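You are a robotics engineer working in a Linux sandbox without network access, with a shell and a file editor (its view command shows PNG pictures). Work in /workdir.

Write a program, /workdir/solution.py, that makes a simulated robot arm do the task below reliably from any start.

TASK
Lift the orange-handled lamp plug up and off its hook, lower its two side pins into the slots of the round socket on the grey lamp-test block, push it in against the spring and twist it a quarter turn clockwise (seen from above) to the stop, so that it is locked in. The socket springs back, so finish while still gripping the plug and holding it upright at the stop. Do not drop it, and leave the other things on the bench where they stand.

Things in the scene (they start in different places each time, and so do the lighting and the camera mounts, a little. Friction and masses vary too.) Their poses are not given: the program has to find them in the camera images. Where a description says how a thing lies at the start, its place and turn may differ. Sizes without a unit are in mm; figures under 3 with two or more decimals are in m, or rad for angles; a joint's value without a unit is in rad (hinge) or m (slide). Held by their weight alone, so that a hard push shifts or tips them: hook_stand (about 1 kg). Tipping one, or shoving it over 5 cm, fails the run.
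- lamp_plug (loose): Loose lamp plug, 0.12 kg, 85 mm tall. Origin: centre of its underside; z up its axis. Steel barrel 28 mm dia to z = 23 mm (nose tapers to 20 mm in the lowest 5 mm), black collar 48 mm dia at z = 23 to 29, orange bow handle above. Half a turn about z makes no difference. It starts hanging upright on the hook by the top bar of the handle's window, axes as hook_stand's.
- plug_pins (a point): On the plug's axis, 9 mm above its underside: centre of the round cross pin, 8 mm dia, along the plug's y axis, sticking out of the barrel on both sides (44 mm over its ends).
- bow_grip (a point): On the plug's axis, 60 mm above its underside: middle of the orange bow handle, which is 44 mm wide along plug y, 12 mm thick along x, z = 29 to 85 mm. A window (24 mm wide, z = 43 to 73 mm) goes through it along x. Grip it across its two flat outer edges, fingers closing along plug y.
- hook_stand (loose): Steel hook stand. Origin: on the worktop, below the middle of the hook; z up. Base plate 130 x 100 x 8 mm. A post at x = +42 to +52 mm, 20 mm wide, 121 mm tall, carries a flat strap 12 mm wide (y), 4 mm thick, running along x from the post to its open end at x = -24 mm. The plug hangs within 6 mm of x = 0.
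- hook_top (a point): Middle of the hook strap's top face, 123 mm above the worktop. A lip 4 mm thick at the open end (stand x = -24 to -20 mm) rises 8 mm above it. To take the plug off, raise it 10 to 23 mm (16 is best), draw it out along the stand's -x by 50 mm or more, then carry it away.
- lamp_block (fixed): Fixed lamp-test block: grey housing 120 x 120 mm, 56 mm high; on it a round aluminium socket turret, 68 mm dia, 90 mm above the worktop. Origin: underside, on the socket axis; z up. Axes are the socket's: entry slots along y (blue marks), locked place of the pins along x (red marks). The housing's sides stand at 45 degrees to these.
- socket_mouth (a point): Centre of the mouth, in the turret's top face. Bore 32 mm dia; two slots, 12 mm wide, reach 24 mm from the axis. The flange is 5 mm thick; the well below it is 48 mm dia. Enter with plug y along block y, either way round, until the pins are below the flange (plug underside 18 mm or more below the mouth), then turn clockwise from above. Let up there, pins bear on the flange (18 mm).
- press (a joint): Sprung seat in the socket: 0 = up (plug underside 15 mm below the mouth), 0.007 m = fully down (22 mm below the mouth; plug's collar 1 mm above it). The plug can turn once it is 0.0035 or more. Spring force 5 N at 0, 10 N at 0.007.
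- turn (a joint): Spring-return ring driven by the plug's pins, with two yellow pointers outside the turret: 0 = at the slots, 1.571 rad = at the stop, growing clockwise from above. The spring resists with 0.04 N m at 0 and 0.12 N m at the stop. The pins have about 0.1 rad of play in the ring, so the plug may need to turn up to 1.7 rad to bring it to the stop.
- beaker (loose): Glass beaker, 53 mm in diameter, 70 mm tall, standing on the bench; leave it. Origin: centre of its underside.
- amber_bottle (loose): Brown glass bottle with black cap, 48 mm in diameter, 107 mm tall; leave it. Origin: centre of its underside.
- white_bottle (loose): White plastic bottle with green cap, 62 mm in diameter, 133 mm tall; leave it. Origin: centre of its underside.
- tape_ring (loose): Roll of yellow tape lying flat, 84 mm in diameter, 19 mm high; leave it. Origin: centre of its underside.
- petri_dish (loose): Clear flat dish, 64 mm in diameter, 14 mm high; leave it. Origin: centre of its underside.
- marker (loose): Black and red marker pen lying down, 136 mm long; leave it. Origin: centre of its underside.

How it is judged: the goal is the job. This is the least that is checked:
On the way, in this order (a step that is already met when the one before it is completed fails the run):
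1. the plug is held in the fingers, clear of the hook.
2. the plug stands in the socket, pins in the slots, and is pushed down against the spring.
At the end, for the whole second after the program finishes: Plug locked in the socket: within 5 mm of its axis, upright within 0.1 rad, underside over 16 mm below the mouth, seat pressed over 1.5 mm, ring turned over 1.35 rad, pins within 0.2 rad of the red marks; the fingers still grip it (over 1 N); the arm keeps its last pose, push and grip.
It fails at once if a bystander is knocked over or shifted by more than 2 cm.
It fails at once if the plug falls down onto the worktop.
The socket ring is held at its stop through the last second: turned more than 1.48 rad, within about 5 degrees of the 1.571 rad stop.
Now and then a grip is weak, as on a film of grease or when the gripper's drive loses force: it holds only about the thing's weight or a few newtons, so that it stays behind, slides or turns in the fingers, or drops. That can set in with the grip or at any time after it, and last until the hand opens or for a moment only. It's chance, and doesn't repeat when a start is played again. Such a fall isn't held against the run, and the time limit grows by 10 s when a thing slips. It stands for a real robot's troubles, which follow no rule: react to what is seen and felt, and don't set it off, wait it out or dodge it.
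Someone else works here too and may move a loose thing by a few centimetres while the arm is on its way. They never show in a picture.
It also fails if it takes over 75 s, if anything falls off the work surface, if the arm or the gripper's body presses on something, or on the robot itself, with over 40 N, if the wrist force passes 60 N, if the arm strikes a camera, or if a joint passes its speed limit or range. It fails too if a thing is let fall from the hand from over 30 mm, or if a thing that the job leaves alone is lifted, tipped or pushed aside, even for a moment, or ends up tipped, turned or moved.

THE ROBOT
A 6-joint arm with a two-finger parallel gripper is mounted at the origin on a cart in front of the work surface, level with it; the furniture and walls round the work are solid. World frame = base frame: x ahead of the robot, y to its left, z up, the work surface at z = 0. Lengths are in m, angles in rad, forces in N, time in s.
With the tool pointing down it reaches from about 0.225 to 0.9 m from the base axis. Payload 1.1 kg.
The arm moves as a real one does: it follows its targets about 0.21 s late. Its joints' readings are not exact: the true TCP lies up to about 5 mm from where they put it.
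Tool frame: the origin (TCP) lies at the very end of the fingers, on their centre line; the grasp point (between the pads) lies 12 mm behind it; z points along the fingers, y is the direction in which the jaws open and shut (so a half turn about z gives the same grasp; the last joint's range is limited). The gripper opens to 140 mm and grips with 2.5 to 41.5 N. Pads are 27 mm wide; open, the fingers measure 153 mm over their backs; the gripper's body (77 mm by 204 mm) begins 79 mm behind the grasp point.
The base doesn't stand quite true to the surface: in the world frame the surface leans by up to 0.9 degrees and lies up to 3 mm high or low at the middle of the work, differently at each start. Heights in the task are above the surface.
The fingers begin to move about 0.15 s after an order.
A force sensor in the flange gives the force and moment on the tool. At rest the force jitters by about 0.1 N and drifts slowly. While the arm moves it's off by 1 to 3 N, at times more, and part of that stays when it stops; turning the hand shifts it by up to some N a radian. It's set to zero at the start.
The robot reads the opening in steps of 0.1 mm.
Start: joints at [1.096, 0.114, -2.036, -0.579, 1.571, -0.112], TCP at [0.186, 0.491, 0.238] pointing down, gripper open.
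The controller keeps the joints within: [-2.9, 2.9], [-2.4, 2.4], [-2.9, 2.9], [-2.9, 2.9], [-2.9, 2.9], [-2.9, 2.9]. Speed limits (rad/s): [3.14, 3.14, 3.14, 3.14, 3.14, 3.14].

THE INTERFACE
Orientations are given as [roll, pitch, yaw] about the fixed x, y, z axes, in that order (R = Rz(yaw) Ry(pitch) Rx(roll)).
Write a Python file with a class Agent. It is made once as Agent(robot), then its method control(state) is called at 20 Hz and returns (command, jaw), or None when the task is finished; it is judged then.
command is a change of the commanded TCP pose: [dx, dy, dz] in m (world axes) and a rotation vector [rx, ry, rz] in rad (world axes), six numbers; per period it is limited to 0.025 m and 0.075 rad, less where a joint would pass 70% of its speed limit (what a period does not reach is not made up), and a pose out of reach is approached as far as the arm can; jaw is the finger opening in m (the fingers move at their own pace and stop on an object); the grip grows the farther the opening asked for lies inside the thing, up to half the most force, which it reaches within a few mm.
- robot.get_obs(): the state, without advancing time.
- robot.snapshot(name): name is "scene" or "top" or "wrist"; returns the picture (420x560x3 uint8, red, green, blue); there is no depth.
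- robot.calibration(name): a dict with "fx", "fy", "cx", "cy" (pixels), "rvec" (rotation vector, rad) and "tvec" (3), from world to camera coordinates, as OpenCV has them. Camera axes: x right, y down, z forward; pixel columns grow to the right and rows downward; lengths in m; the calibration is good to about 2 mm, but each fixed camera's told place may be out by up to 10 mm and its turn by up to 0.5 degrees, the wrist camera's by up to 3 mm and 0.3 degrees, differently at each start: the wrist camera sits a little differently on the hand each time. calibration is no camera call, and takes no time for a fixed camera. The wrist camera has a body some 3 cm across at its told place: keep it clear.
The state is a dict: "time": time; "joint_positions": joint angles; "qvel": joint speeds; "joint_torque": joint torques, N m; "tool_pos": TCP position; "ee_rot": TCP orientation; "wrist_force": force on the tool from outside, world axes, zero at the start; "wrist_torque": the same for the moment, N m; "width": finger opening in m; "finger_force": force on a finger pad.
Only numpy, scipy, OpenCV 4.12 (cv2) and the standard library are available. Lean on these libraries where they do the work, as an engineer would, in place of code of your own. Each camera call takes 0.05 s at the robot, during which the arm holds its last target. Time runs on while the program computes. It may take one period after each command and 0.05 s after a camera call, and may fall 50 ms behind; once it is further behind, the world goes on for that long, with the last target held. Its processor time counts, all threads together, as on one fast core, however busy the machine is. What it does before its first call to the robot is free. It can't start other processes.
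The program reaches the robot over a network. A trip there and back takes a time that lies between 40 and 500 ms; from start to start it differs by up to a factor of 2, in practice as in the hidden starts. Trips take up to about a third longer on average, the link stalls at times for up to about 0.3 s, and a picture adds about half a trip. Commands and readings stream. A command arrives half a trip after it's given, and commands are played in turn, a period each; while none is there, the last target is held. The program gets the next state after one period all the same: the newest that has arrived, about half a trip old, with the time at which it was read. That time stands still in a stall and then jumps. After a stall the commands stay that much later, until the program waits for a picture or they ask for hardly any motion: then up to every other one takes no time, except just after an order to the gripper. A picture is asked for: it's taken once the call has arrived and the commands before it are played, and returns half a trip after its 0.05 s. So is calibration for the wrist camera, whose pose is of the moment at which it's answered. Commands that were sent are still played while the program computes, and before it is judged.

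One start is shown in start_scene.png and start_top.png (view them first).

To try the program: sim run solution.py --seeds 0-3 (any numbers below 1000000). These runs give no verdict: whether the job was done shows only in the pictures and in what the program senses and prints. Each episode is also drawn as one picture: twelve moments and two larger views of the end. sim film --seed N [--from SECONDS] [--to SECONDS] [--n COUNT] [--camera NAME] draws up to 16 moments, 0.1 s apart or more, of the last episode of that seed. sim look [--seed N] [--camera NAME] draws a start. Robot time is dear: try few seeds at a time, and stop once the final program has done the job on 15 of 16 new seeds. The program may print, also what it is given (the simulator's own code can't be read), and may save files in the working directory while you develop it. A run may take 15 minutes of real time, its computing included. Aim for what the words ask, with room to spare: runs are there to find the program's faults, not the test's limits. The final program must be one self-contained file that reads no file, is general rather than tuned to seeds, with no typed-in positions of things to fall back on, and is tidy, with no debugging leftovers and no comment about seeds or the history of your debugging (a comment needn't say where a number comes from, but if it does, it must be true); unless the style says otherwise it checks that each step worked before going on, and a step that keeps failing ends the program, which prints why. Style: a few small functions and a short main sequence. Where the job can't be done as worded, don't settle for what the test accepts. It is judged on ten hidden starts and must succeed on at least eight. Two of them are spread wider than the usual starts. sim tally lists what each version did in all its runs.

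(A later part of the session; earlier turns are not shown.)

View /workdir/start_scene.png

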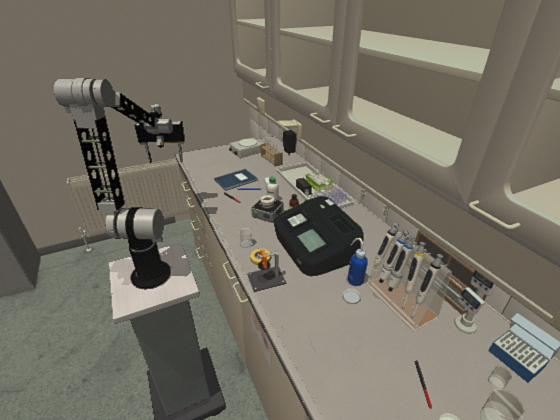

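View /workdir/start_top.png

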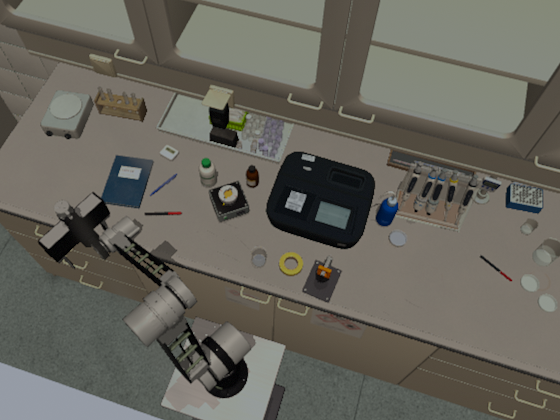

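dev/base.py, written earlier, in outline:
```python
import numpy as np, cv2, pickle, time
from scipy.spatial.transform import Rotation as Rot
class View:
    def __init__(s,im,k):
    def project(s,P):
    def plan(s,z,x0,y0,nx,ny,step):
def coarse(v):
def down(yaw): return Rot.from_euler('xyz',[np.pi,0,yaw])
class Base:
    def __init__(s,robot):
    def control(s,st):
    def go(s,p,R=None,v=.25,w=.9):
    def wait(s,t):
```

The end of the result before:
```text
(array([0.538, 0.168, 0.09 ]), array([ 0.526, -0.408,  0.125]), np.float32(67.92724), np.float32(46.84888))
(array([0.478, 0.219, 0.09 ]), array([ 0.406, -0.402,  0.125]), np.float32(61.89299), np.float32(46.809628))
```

```bash
cd /workdir; python3 - <<'E'
import sys,glob,pickle; sys.path.insert(0,'dev')
from base import *
o=[]
for f in sorted(glob.glob('data/probe*')):
    d=pickle.load(open(f,'rb')); v=View(*d['top']); a,b,_,_=coarse(v); print(a,b,v.project([a,b]))
    p=v.plan(0,.2,-.7,400,700,.002).astype(np.uint8)
    for x in np.arange(.2,1,.1): cv2.line(p,(int((x-.2)/.002),0),(int((x-.2)/.002),700),(0,255,0),1)
    for y in np.arange(-.7,.7,.1): cv2.line(p,(0,int((y+.7)/.002)),(400,int((y+.7)/.002)),(0,255,0),1)
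    o.append(p[::-1])
cv2.imwrite('pics/m.png',np.hstack(o)[...,::-1])
E
```

View /workdir/pics/m.png

```text
[0.478 0.219 0.09 ] [ 0.406 -0.402  0.125] [[219.8159 207.848 ]
 [394.5382 269.3753]]
[0.538 0.168 0.09 ] [ 0.526 -0.408  0.125] [[237.437  206.8612]
 [400.1614 250.0438]]
```

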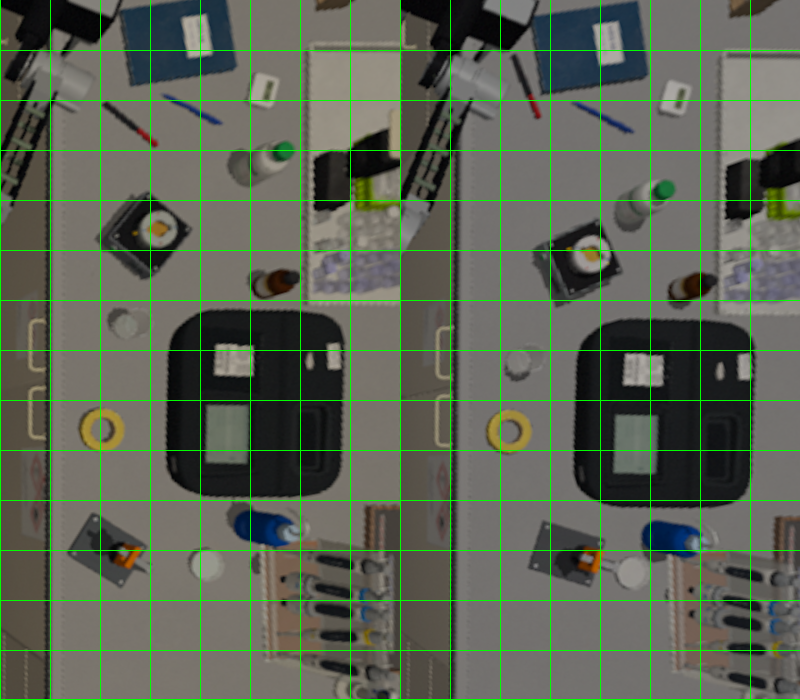

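```bash
cd /workdir; sim run dev/c1.py --seeds 0-2; cat > dev/show.py <<'E'
import sys,pickle,cv2,numpy as np
log,pics=pickle.load(open(sys.argv[1],'rb'))[:2]
ims=[p[2] for p in pics if p[1]=='wrist' or len(sys.argv)>2]
while len(ims)%3: ims.append(ims[0]*0)
cv2.imwrite('pics/m.png',np.vstack([np.hstack(ims[i:i+3]) for i in range(0,len(ims),3)])[...,::-1])
E
python3 dev/show.py $(ls data/c1* | head -1)
```

View /workdir/pics/m.png

```text
seed 0: ran (22.57 s)
  peaks (forces smoothed over 0.04 s; joint_speed as a share of its limit): {'wrist_N': 0.97, 'joint_speed': 0.28}
  printed:
    [0.538 0.168 0.09 ] [ 0.526 -0.408  0.125] 68.00762 47.090523
    4.0833 [-0.0002  0.0012  0.0014] [ 0.2006  0.2185 -1.9627 -0.6136  1.5707 -0.1004]
    6.4667 [0.0005 0.0007 0.0011] [ 0.1986  0.2199 -1.9615 -0.6131  1.5728 -0.8997]
    7.8917 [0.0007 0.0008 0.0026] [ 0.1986  0.3232 -2.0352 -0.7905  1.5728 -0.9014]
    14.1167 [0.0003 0.0012 0.0013] [-0.7469  0.3948 -1.6388 -0.4653  1.5724 -0.7472]
    15.7167 [0.0012 0.0005 0.0017] [-0.8368  0.3505 -1.8912 -0.6733  1.5727 -0.837 ]
    17.225 [-0.0007  0.0006  0.0016] [-0.7487  0.4912 -1.7341 -0.6573  1.5727 -0.7486]
    20.3083 [0.0004 0.0007 0.001 ] [-0.7464  0.4937 -1.7314 -0.6566  1.5693  0.452 ]
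seed 1: ran (22.2 s)
  peaks (forces smoothed over 0.04 s; joint_speed as a share of its limit): {'wrist_N': 0.95, 'joint_speed': 0.28}
  printed:
    [0.478 0.219 0.09 ] [ 0.406 -0.402  0.125] 61.997124 46.541252
    3.6333 [-0.0004  0.0013  0.0011] [ 0.3205  0.1407 -2.0607 -0.633   1.5705  0.019 ]
    6.0583 [0.0005 0.0007 0.0009] [ 0.3182  0.1422 -2.0597 -0.6335  1.5719 -0.7794]
    7.4917 [0.0007 0.0008 0.0023] [ 0.3182  0.2546 -2.1373 -0.8235  1.5721 -0.7818]
    13.5583 [0.0005 0.0012 0.0009] [-0.8819  0.2006 -1.9083 -0.5399  1.5723 -0.8823]
    15.2333 [0.0013 0.0005 0.0015] [-1.0012  0.1823 -2.1266 -0.7398  1.5725 -1.0014]
    16.7667 [-0.0009  0.0007  0.0012] [-0.8845  0.3185 -2.0101 -0.7596  1.5725 -0.8845]
    19.8917 [0.0005 0.0006 0.0009] [-0.8817  0.321  -2.0079 -0.7606  1.5699  0.3169]
seed 2: ran (23.27 s)
  peaks (forces smoothed over 0.04 s; joint_speed as a share of its limit): {'wrist_N': 0.83, 'joint_speed': 0.27}
  printed:
    [0.43  0.141 0.09 ] [ 0.499 -0.387  0.125] 72.27686 49.363457
    3.9 [-0.0001  0.0016  0.0011] [ 0.1904 -0.0212 -2.2363 -0.6468  1.5705 -0.1111]
    6.3667 [0.0004 0.0007 0.0007] [ 0.1873 -0.0201 -2.2364 -0.6477  1.5723 -0.9047]
    7.925 [0.0005 0.0007 0.0024] [ 0.1873  0.1117 -2.3239 -0.8656  1.5723 -0.9127]
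    14.0667 [0.0003 0.0015 0.001 ] [-0.7511  0.3245 -1.7418 -0.4976  1.572  -0.7514]
    15.8833 [0.0015 0.0004 0.0016] [-0.8468  0.2863 -1.9852 -0.7024  1.5722 -0.8468]
    17.5583 [-0.0027  0.0009  0.001 ] [-0.7552  0.4265 -1.8422 -0.699   1.5723 -0.7561]
    20.725 [0.0003 0.0007 0.0008] [-0.7511  0.4313 -1.8355 -0.6977  1.5697  0.4416]
seed 0 drawn, picture: /workdir/pics/film_5_0.png
seed 1 drawn, picture: /workdir/pics/film_5_1.png
seed 2 drawn, picture: /workdir/pics/film_5_2.png
3 run
```

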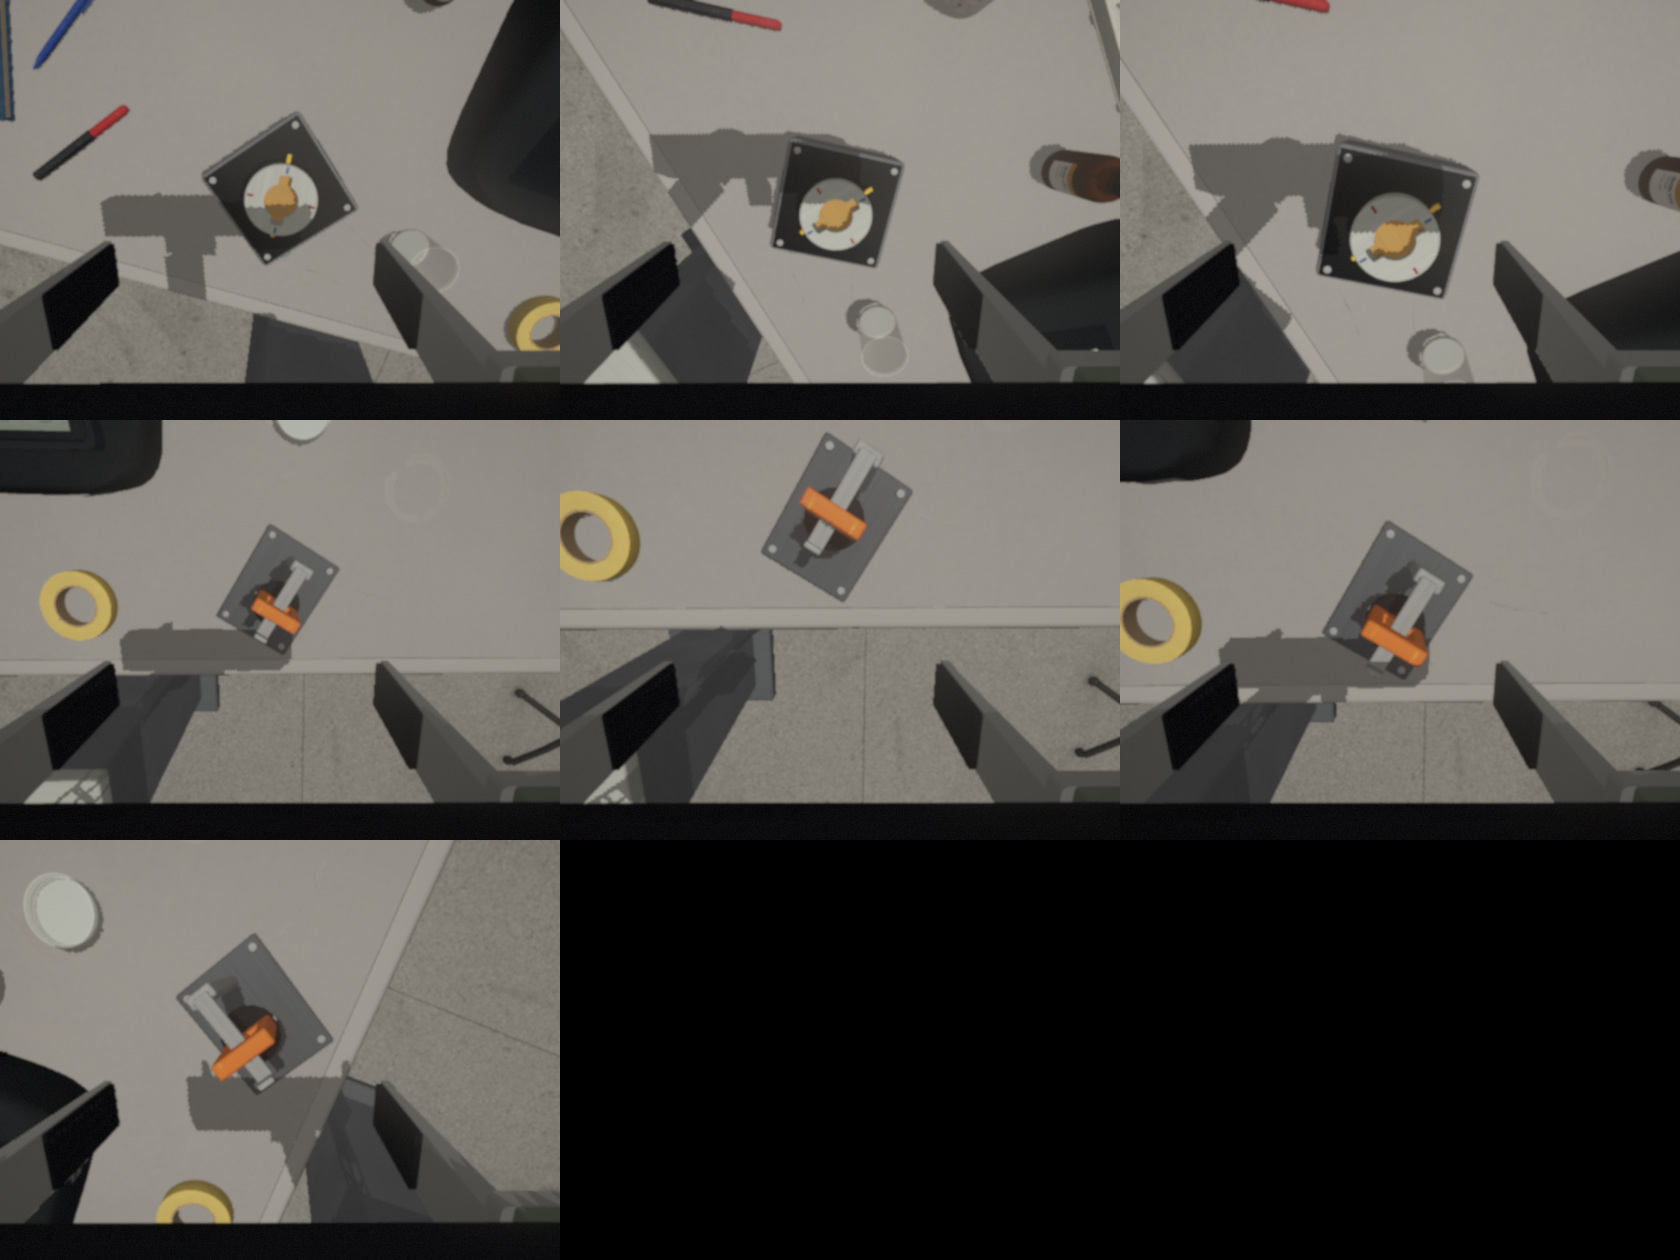

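```bash
cd /workdir; python3 - <<'E'
import glob,pickle,cv2,numpy as np
rows=[]
for f in sorted(glob.glob('data/c1*')):
    log,pics=pickle.load(open(f,'rb')); w=[p[2] for p in pics if p[1]=='wrist']
    c=lambda im,x,y: cv2.resize(im[y-90:y+90,x-90:x+90],None,fx=3,fy=3,interpolation=cv2.INTER_CUBIC)
    rows.append(np.hstack([c(w[2],275,225),c(w[4],275,92),c(w[5],275,185)]))
cv2.imwrite('pics/m.png',np.vstack(rows)[...,::-1])
E
```

View /workdir/pics/m.png

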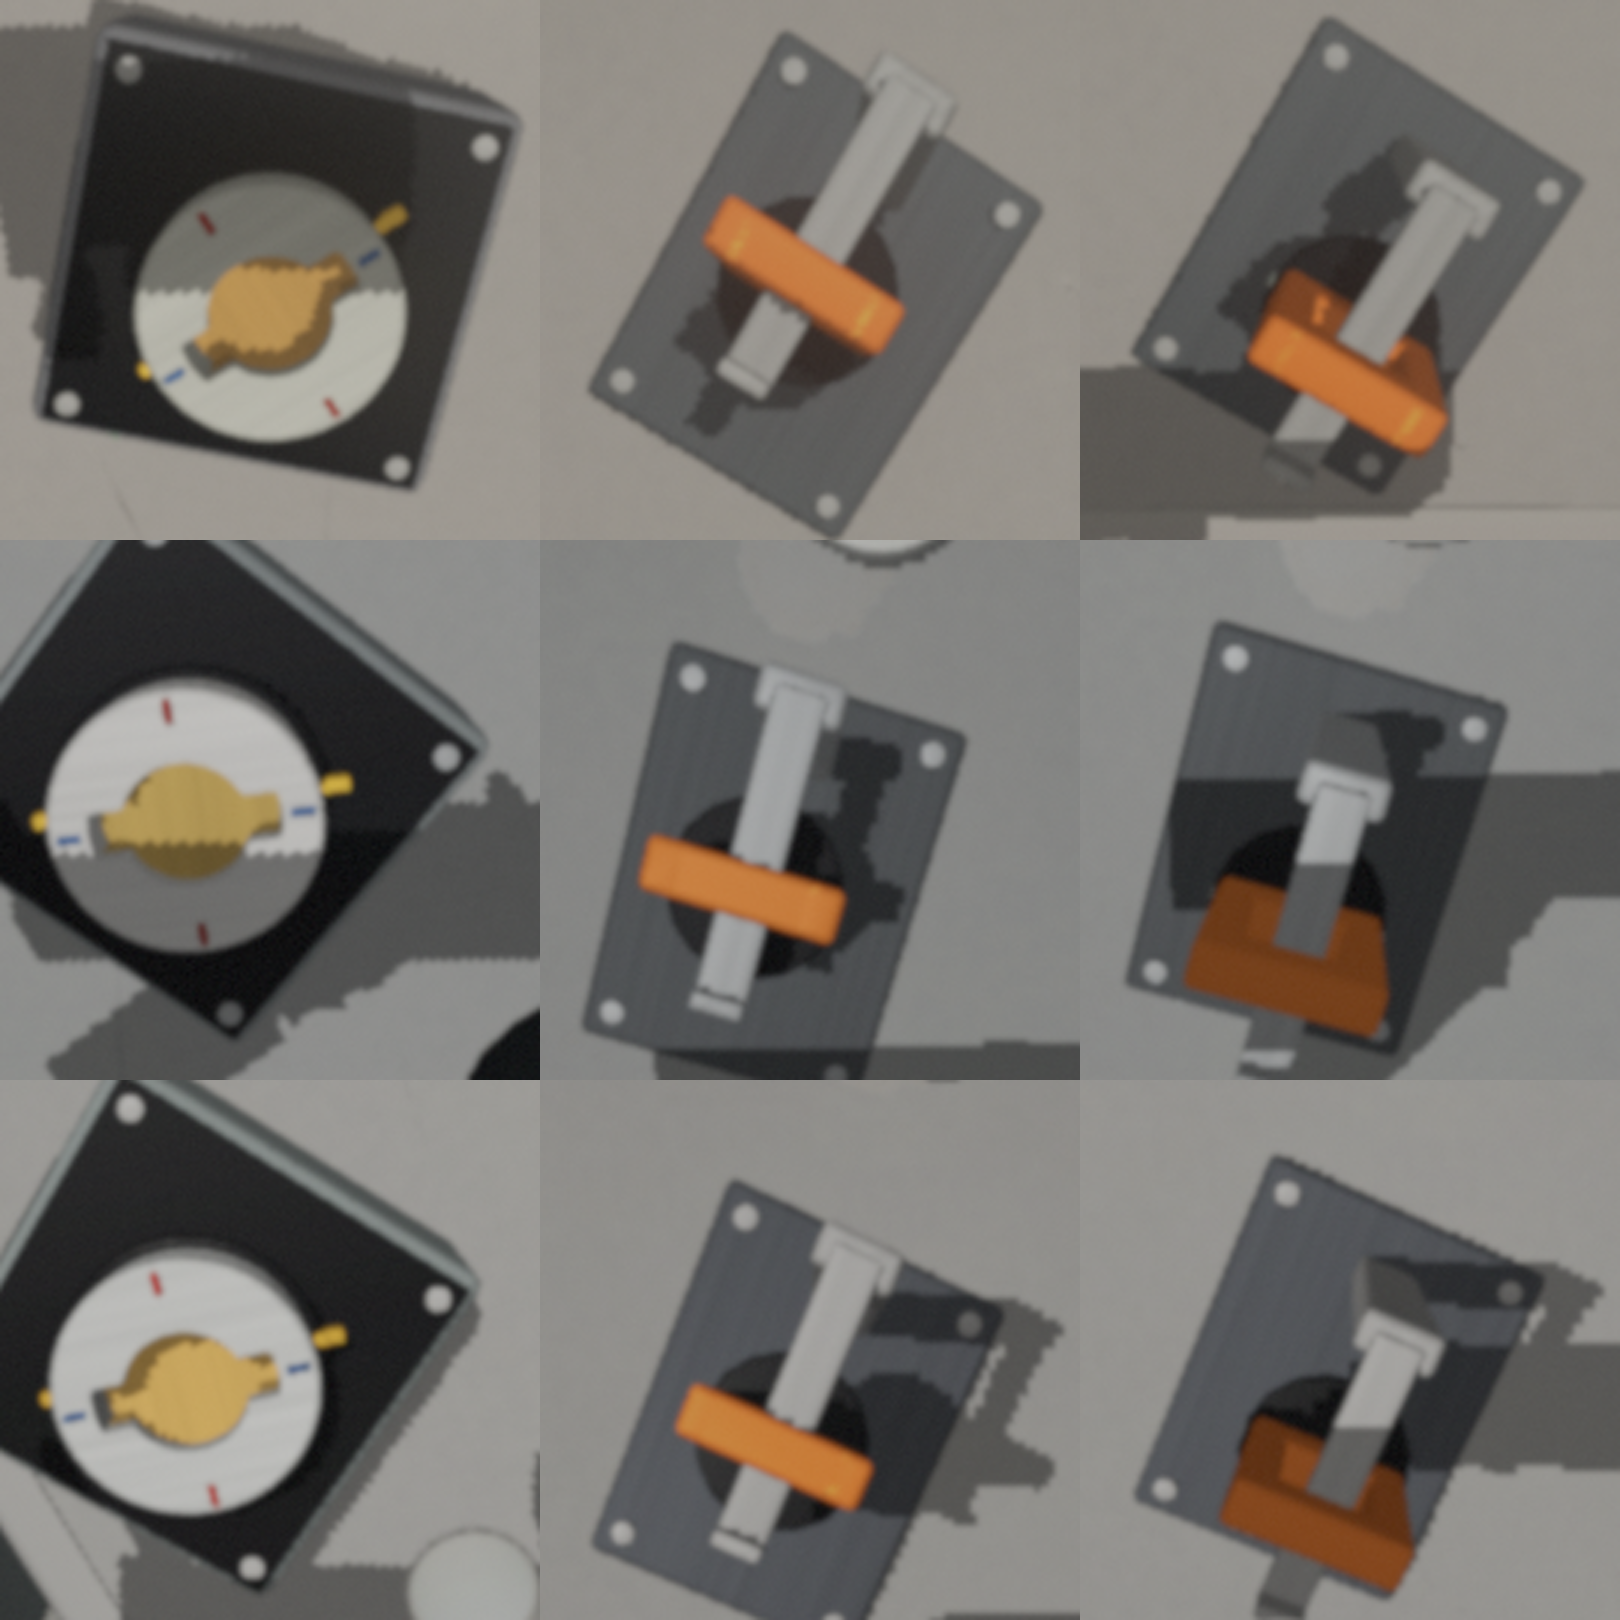

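```bash
cd /workdir; cat > dev/v1.py <<'E'
import sys,glob,pickle; sys.path.insert(0,'dev')
from base import *
from scipy.optimize import least_squares
from scipy.ndimage import map_coordinates
def ringmean(im,step,a,b):
    n=int(b/step)+1; r=np.hypot(*np.mgrid[-n:n+1,-n:n+1])*step; k=((r>=a)&(r<b)).astype(np.float32)
    return cv2.filter2D(im,-1,k/k.sum())
def marks(v,g):
    st=.002;n=61;o=g[:2]-st*30
    p=v.plan(g[2],o[0],o[1],n,n,st); L=np.log(p+8); yel=L[...,0]-L[...,2]
    sc=ringmean(L[...,2],st,.026,.033)-ringmean(L[...,2],st,.036,.045)+ringmean(yel,st,0,.015)-ringmean(yel,st,.018,.03)
    j,i=np.unravel_index(sc.argmax(),sc.shape); c=o+st*np.array([i,j])
    st=.0004;n=201;o=c-st*100
    p=v.plan(g[2],o[0],o[1],n,n,st); L=np.log(p+8)
    r=np.hypot(*np.mgrid[-100:101,-100:101])*st; band=(r>.0235)&(r<.034)
    red=L[...,0]-1.5*L[...,1]+.5*L[...,2]; red=L[...,0]-L[...,1]; blue=L[...,2]-L[...,0]
    red=red-np.median(red[band]); blue=blue-np.median(blue[band])
    a=np.arange(0,np.pi,.02); rr=np.arange(.027,.0315,.001)/st
    f=lambda im,a: map_coordinates(cv2.GaussianBlur(im,(0,0),2.5),[100+np.outer(np.sin(a),rr),100+np.outer(np.cos(a),rr)],order=1).mean(1)
    s=f(red,a)+f(red,a+np.pi)+f(blue,a+np.pi/2)+f(blue,a-np.pi/2); yaw=a[s.argmax()]
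    Y,X=(np.mgrid[-100:101,-100:101])*st; out=[]
    for k in range(4):
        u=np.array([np.cos(yaw+k*np.pi/2),np.sin(yaw+k*np.pi/2)]); m=.029*u; im=blue if k%2 else red
        for it in range(3):
            win=(abs((X-m[0])*u[0]+(Y-m[1])*u[1])<.004)&(abs(-(X-m[0])*u[1]+(Y-m[1])*u[0])<.003)
            w=np.clip(im*win-.35*im[win].max(),0,None); m=np.array([(w*X).sum(),(w*Y).sum()])/w.sum()
        out.append(np.r_[c+m,g[2]])
    return np.array(out),yaw,p,red,blue
if __name__=='__main__':
  rows=[]
  for f in sorted(glob.glob('data/c1*')):
    log,pics=pickle.load(open(f,'rb')); sock,plug,_,_=coarse(View(*pics[0][2:4])); print(sock)
    vs=[View(*p[2:4]) for p in pics if p[0]=='sock']; px=[]; row=[]
    for v in vs:
        m,yaw,p,red,blue=marks(v,sock); px.append(v.project(m))
        print(m.mean(0),np.linalg.norm(m[0]-m[2])/2,np.linalg.norm(m[1]-m[3])/2,(m[0]+m[2]-m[1]-m[3])/2,np.arctan2(*(m[0]-m[2])[1::-1]),np.arctan2(*(m[1]-m[3])[1::-1])-np.pi/2,v.pos)
        row+= [p.astype(np.uint8),np.clip(np.dstack([red,0*red,blue])*400,0,255).astype(np.uint8)]
    rows.append(np.hstack(row))
    def res(x): 
        P=x[:3]+x[4]*np.array([[np.cos(x[3]+k*np.pi/2),np.sin(x[3]+k*np.pi/2),0] for k in range(4)])
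        return np.concatenate([(v.project(P)-q).ravel() for v,q in zip(vs[1:],px[1:])])
    r=least_squares(res,np.r_[sock,yaw,.029]); print(r.x*1000,r.fun.std())
  cv2.imwrite('pics/m.png',np.vstack(rows)[...,::-1])
E
python3 dev/v1.py
```

View /workdir/pics/m.png

```text
[0.478 0.219 0.09 ]
[0.4836 0.2028 0.09  ] 0.028728162145536158 0.02898307294347743 [-0.0001  0.0001  0.    ] 1.6659597996132933 -4.615341115737358 [0.5553 0.2263 0.3931]
[0.4835 0.2007 0.09  ] 0.028864595805804413 0.029246908838325383 [ 0.     -0.0001  0.    ] 1.6678525282077101 -4.60976547551404 [0.5273 0.2795 0.3931]
[0.4837 0.2009 0.09  ] 0.028834157466586643 0.028840646352967257 [ 0.0001 -0.0001  0.    ] 1.6664320104103545 -4.609188443240658 [0.5273 0.2795 0.3283]
[ 482.9864  199.6401   86.0622 1670.2113   29.3543] 0.1544473141976659
[0.538 0.168 0.09 ]
[0.5264 0.1685 0.09  ] 0.028993935428180205 0.029349140027641496 [-0.0002 -0.0002  0.    ] 1.2334406602912062 1.2277284556781445 [0.6152 0.1753 0.3934]
[0.5286 0.167  0.09  ] 0.02935844846203536 0.029259867454879386 [0.0002 0.     0.    ] 1.2276697800244567 1.2289491783626296 [0.5873 0.2284 0.3934]
[0.5288 0.1668 0.09  ] 0.02920612838881875 0.029332878413286963 [ 0. -0.  0.] 1.226700141624937 1.2298558316862018 [0.5873 0.2284 0.3287]
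[ 528.6332  166.7388   89.6038 1228.1671   29.3294] 0.15580592310755936
[0.43  0.141 0.09 ]
[0.4155 0.1341 0.09  ] 0.028739745609162502 0.028700997717722415 [-0.0001  0.0002  0.    ] 1.326921649161739 1.326894629863376 [0.5073 0.1483 0.393 ]
[0.4173 0.1334 0.09  ] 0.028730323174930256 0.02872744487213803 [ 0.0002 -0.0002  0.    ] 1.3274505920254376 1.327898699847886 [0.4792 0.2014 0.3928]
[0.4175 0.1337 0.09  ] 0.02857823896562094 0.028585154308350173 [ 0.0001 -0.      0.    ] 1.3267473223803588 1.3267241366869453 [0.4793 0.2015 0.3282]
[ 416.3234  132.3231   85.3597 1327.       29.1492] 0.08691725942960708
```

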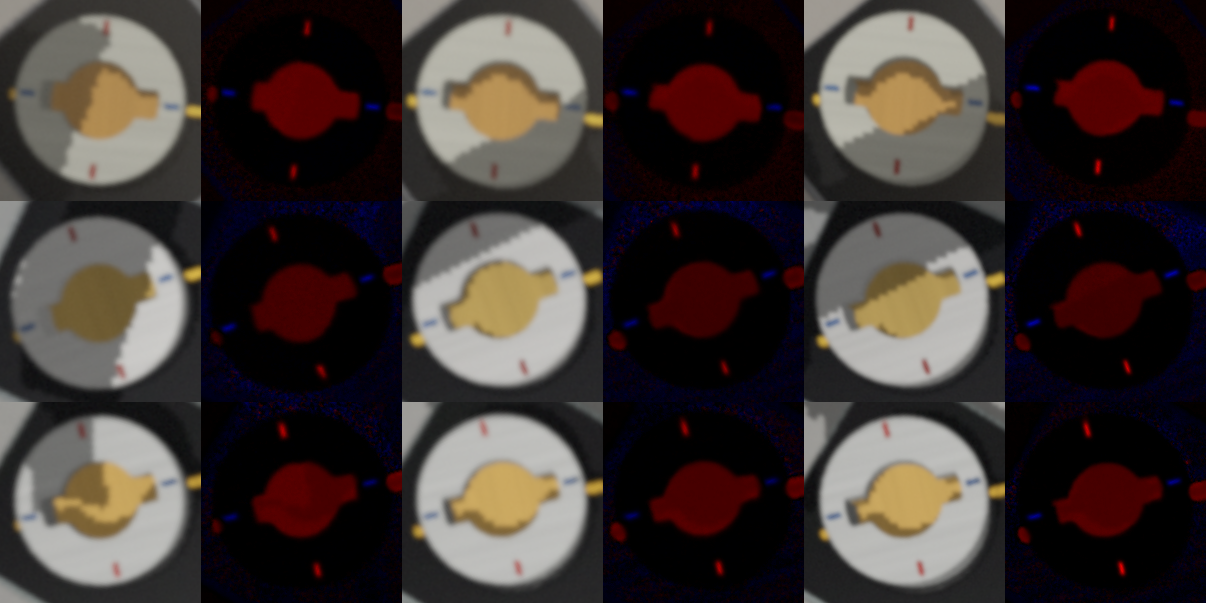

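```bash
cd /workdir; cat > dev/v2.py <<'E'
import sys,glob,pickle; sys.path.insert(0,'dev')
from base import *
from scipy.optimize import least_squares
def handle(r=.005):
    prof=[(.022,.029)]+[(.022-r+r*np.cos(a),.085-r+r*np.sin(a)) for a in np.linspace(0,np.pi/2,4)]
    return np.array([(x,s*y,z) for x in(-.006,.006) for s in(-1,1) for y,z in prof])
A=np.linspace(0,2*np.pi,48,endpoint=False); D=np.c_[np.cos(A),np.sin(A)]
def outline(v,guess):
    im=v.im.astype(np.float32); R,G,B=im.transpose(2,0,1); f=R-1.5*G+.5*B
    m=(f>.12*R)&(R-B>.45*R)&(G-B>.12*R)&(R>45)
    n,lab,stt,cen=cv2.connectedComponentsWithStats(cv2.morphologyEx(m.astype(np.uint8),cv2.MORPH_OPEN,np.ones((3,3))))
    k=1+np.argmax(stt[1:,4]); x,y,w,h=stt[k,:4]; x0,y0=max(x-6,0),max(y-6,0); sl=np.s_[y0:y+h+6,x0:x+w+6]
    up=lambda a,i=cv2.INTER_LINEAR: cv2.resize(a,None,fx=4,fy=4,interpolation=i)
    g=cv2.GaussianBlur(f[sl],(0,0),.6); core=cv2.erode((lab[sl]==k).astype(np.uint8),np.ones((3,3))).astype(np.float32)
    lev=cv2.GaussianBlur(g*core,(0,0),1.5)/(cv2.GaussianBlur(core,(0,0),1.5)+1e-9)
    near=cv2.dilate(core,np.ones((7,7)))
    mk=(up(g-.5*lev)>0)&(up(near)>.5)
    yy,xx=np.nonzero(mk); P=cv2.convexHull(np.c_[xx,yy].astype(np.int32))[:,0]
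    P=(P+.5)/4-.5+[x0,y0]
    return P
def fit(vs,hs,x0,H,extra=False):
    def res(x):
        P=Rot.from_euler('z',x[3]).apply(H)+x[:3]
        return np.concatenate([(v.project(P)@D.T).max(0)-h+(x[4] if extra else 0) for v,h in zip(vs,hs)])
    return least_squares(res,np.r_[x0,0] if extra else x0,x_scale=[.001]*3+[.02]+[1]*extra,loss='soft_l1',f_scale=.5)
if __name__=='__main__':
  rows=[]
  for f in sorted(glob.glob('data/c1*')):
    log,pics=pickle.load(open(f,'rb')); sock,plug,_,_=coarse(View(*pics[0][2:4])); print(plug)
    vs=[View(*p[2:4]) for p in pics if p[0]=='plug']; hs=[]; row=[]
    for v in vs:
        P=outline(v,plug); h=(P@D.T).max(0); hs.append(h)
        r=fit([v],[h],np.r_[plug[:2],.05,0],handle()); print(r.x*1000,r.fun.std())
        c=P.mean(0).astype(int)-45; im=cv2.resize(v.im[c[1]:c[1]+90,c[0]:c[0]+90],None,fx=5,fy=5,interpolation=cv2.INTER_CUBIC)
        cv2.polylines(im,[((P-c+.5)*5-.5).round().astype(np.int32)],True,(0,255,0))
        Q=cv2.convexHull(v.project(Rot.from_euler('z',r.x[3]).apply(handle())+r.x[:3]).astype(np.float32))[:,0]
        cv2.polylines(im,[((Q-c+.5)*5-.5).round().astype(np.int32)],True,(0,0,255)); row.append(im)
    rows.append(np.hstack(row))
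    for rr in (.002,.004,.006,.008):
        r=fit(vs[:3],hs[:3],np.r_[plug[:2],.05,0],handle(rr),True); print('all',rr,r.x*1000,r.fun.std())
  cv2.imwrite('pics/m.png',np.vstack(rows)[...,::-1])
E
python3 dev/v2.py; python3 - <<'E'
import glob,pickle,numpy as np
np.set_printoptions(precision=2,suppress=True,linewidth=200)
log,pics=pickle.load(open(sorted(glob.glob('data/c1*'))[2],'rb'))
for s,p,r,j in log[255:345:2]: print(round(s['time'],2),p*1000,(s['tool_pos']-p)*1000,abs(s['qvel']).max().round(3),s['wrist_force'],s['wrist_torque'])
E
```

View /workdir/pics/m.png

```text
[ 0.406 -0.402  0.125]
[ 412.9381 -414.5898   43.8425 -544.7767] 0.4304012132940365
[ 415.4474 -413.7116   46.1522 -551.6069] 0.5668218277048944
[ 413.3558 -414.4807   44.1128 -538.7931] 0.6607494176114711
[ 418.1268 -411.89     47.2112 -557.2486] 0.5554064622591913
all 0.002 [ 415.0544 -414.2838   49.2317 -546.9151 -817.5769] 0.776453077292565
all 0.004 [ 415.0889 -414.2936   50.3683 -547.9974 -708.5564] 0.7777373182025631
all 0.006 [ 415.1222 -414.2994   51.5546 -548.492  -604.8554] 0.7942929447217827
all 0.008 [ 415.158  -414.3035   52.7346 -548.6868 -506.6896] 0.8248590459400507
[ 0.526 -0.408  0.125]
[ 519.2592 -406.5009   43.4593 -299.7204] 0.4915661479878999
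[ 520.2057 -405.895    45.921  -287.4447] 0.45784369249822965
[ 519.2227 -406.4166   43.2521 -293.3557] 0.5975685842409564
[ 520.9788 -401.7447   44.1819 -290.0078] 0.4727561683501419
all 0.002 [ 520.1598 -406.371    44.8449 -293.2453 -470.0945] 0.6464801894434471
all 0.004 [ 520.1651 -406.3568   45.7153 -293.3078 -335.2473] 0.65163321912083
all 0.006 [ 520.1736 -406.3402   46.6267 -293.4201 -202.9347] 0.681466073028056
all 0.008 [ 520.1787 -406.3167   47.5614 -293.6027  -66.562 ] 0.7329892046971095
[ 0.499 -0.387  0.125]
[ 488.2666 -392.384    38.141  -410.7214] 0.4425600108887425
[ 489.1746 -391.681    40.4139 -412.4838] 0.462725876270295
[ 487.9767 -392.1052   36.5946 -422.128 ] 0.53013054546975
[ 490.1128 -386.5437   37.9611 -418.5253] 0.4284323453953744
all 0.002 [ 489.1475 -392.056    38.7754 -415.6373 -415.5891] 0.6248676927266793
all 0.004 [ 489.131  -392.0613   39.5959 -416.2885 -279.2084] 0.6237344313424623
all 0.006 [ 489.1167 -392.0628   40.4849 -416.6917 -141.9092] 0.64651300526523
all 0.008 [ 489.0979 -392.0551   41.3854 -417.3212    0.3031] 0.6908999963593504
15.54 [ 419. -387.  185.] [18.04  0.35 13.29] 0.385 [-2.79 -1.63 -0.31] [-0.01  0.01 -0.03]
15.62 [ 419. -387.  185.] [9.76 0.62 7.12] 0.25 [-2.21 -2.14  0.04] [-0.01  0.01 -0.01]
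15.72 [ 419. -387.  185.] [4.07 0.57 3.13] 0.108 [-1.93 -1.68 -0.2 ] [ 0.01  0.03 -0.04]
15.82 [ 419. -387.  185.] [2.01 0.4  1.9 ] 0.043 [-2.18 -0.81  0.11] [-0.   -0.01 -0.04]
16.52 [ 420.62 -387.    184.59] [-1.21  0.67  1.17] 0.001 [-1.71 -1.19  0.46] [ 0.   -0.01 -0.02]
16.62 [ 432.81 -387.    181.55] [-13.42   0.67   4.22] 0.001 [-2.04 -1.09  0.27] [ 0.   -0.01 -0.03]
16.69 [ 453.31 -387.    176.42] [-33.93   0.67   9.33] 0.001 [-1.69 -1.4   0.41] [ 0.   -0.02 -0.02]
16.79 [ 475.62 -387.    170.85] [-56.21   0.66  14.86] 0.033 [-2.11 -1.34  0.41] [-0.01  0.01 -0.02]
16.79 [ 492.65 -387.    166.59] [-73.24   0.66  19.12] 0.033 [-2.11 -1.34  0.41] [-0.01  0.01 -0.02]
16.99 [ 499. -387.  165.] [-64.    -0.1   17.38] 0.252 [-1.73 -1.75 -0.75] [ 0.   -0.03 -0.03]
17.1 [ 499. -387.  165.] [-52.66   0.29  13.46] 0.16 [-2.18 -0.23 -0.28] [-0.01 -0.02 -0.05]
17.19 [ 499. -387.  165.] [-42.6    0.35  11.42] 0.265 [-3.47 -1.58 -0.01] [ 0.02  0.01 -0.03]
17.3 [ 499. -387.  165.] [-25.55  -0.07   7.95] 0.316 [-2.11 -1.35  0.49] [ 0.01 -0.04 -0.03]
17.43 [ 499. -387.  165.] [-9.67  0.47  2.9 ] 0.176 [-1.56 -1.09 -0.79] [ 0.01 -0.08 -0.03]
17.51 [ 499. -387.  165.] [-4.4   0.83  1.25] 0.086 [-1.69 -1.54 -0.65] [ 0.02 -0.06 -0.04]
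18.12 [ 499. -387.  165.] [0.25 0.61 0.85] 0.002 [-2.45 -1.34  0.19] [ 0.02 -0.03 -0.04]
18.21 [ 499. -387.  165.] [0.29 0.63 0.81] 0.003 [-2.36 -1.4   0.29] [ 0.01 -0.01 -0.03]
18.33 [ 499. -387.  165.] [0.33 0.66 0.76] 0.008 [-2.38 -1.16  0.27] [-0.01 -0.02 -0.03]
18.44 [ 499. -387.  165.] [0.34 0.66 0.75] 0.048 [-2.4  -1.2   0.63] [-0.   -0.02 -0.04]
18.55 [ 499. -387.  165.] [0.35 0.67 0.75] 0.144 [-2.6  -0.86 -0.44] [ 0.   -0.02 -0.04]
18.63 [ 499. -387.  165.] [0.35 0.68 0.74] 0.199 [-2.5  -1.16 -0.23] [ 0.   -0.02 -0.02]
18.73 [ 499. -387.  165.] [0.35 0.67 0.75] 0.276 [-2.11 -1.25  0.11] [-0.   -0.03 -0.03]
18.82 [ 499. -387.  165.] [0.35 0.68 0.74] 0.398 [-2.25 -0.88 -0.13] [ 0.01 -0.02 -0.04]
18.93 [ 499. -387.  165.] [0.34 0.67 0.75] 0.526 [-2.49 -1.2   0.22] [-0.01 -0.03 -0.04]
18.97 [ 499. -387.  165.] [0.34 0.67 0.74] 0.562 [-2.79 -0.57 -0.36] [-0.   -0.03 -0.03]
19.12 [ 499. -387.  165.] [0.33 0.69 0.73] 0.701 [-2.9  -1.45  0.12] [-0.   -0.03 -0.03]
19.23 [ 499. -387.  165.] [0.34 0.69 0.74] 0.472 [-2.78 -1.49  0.03] [ 0.01 -0.02 -0.03]
19.34 [ 499. -387.  165.] [0.33 0.69 0.74] 0.471 [-3.08 -1.44  0.02] [ 0.   -0.03 -0.03]
19.43 [ 499. -387.  165.] [0.34 0.69 0.75] 0.646 [-3.18 -0.68 -0.65] [-0.01 -0.02 -0.02]
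19.54 [ 499. -387.  165.] [0.33 0.69 0.73] 0.784 [-3.64 -0.64 -0.39] [ 0.   -0.05 -0.03]
19.62 [ 499. -387.  165.] [0.33 0.7  0.75] 0.839 [-3.46 -1.35 -0.56] [ 0.01 -0.04 -0.02]
19.74 [ 499. -387.  165.] [0.33 0.7  0.74] 0.861 [-3.61 -0.63 -0.22] [ 0.01 -0.04 -0.03]
19.85 [ 499. -387.  165.] [0.33 0.7  0.74] 0.844 [-4.49 -1.24 -0.33] [-0.01 -0.05 -0.04]
19.93 [ 499. -387.  165.] [0.32 0.7  0.74] 0.811 [-3.62 -0.59 -0.38] [-0.02 -0.03 -0.01]
20.05 [ 499. -387.  165.] [0.32 0.71 0.73] 0.744 [-4.38 -0.63 -0.03] [-0.01 -0.04 -0.02]
20.13 [ 499. -387.  165.] [0.32 0.7  0.74] 0.679 [-3.99 -0.27 -0.2 ] [-0.01 -0.03 -0.03]
20.23 [ 499. -387.  165.] [0.32 0.71 0.74] 0.597 [-3.79  0.34 -0.76] [-0.01 -0.03 -0.04]
20.34 [ 499. -387.  165.] [0.31 0.72 0.75] 0.476 [-3.9  -0.58 -0.21] [-0.   -0.03 -0.01]
20.44 [ 499. -387.  165.] [0.31 0.71 0.74] 0.359 [-4.03  0.14  0.36] [-0.01 -0.03 -0.02]
20.49 [ 499. -387.  165.] [0.31 0.71 0.74] 0.3 [-3.97  0.57 -0.14] [-0.02 -0.04 -0.03]
20.62 [ 499. -387.  165.] [0.31 0.7  0.74] 0.148 [-4.1   0.43 -0.29] [-0.02 -0.04 -0.01]
20.73 [ 499. -387.  165.] [0.32 0.71 0.75] 0.063 [-3.99  0.26 -0.27] [-0.01 -0.03 -0.03]
```

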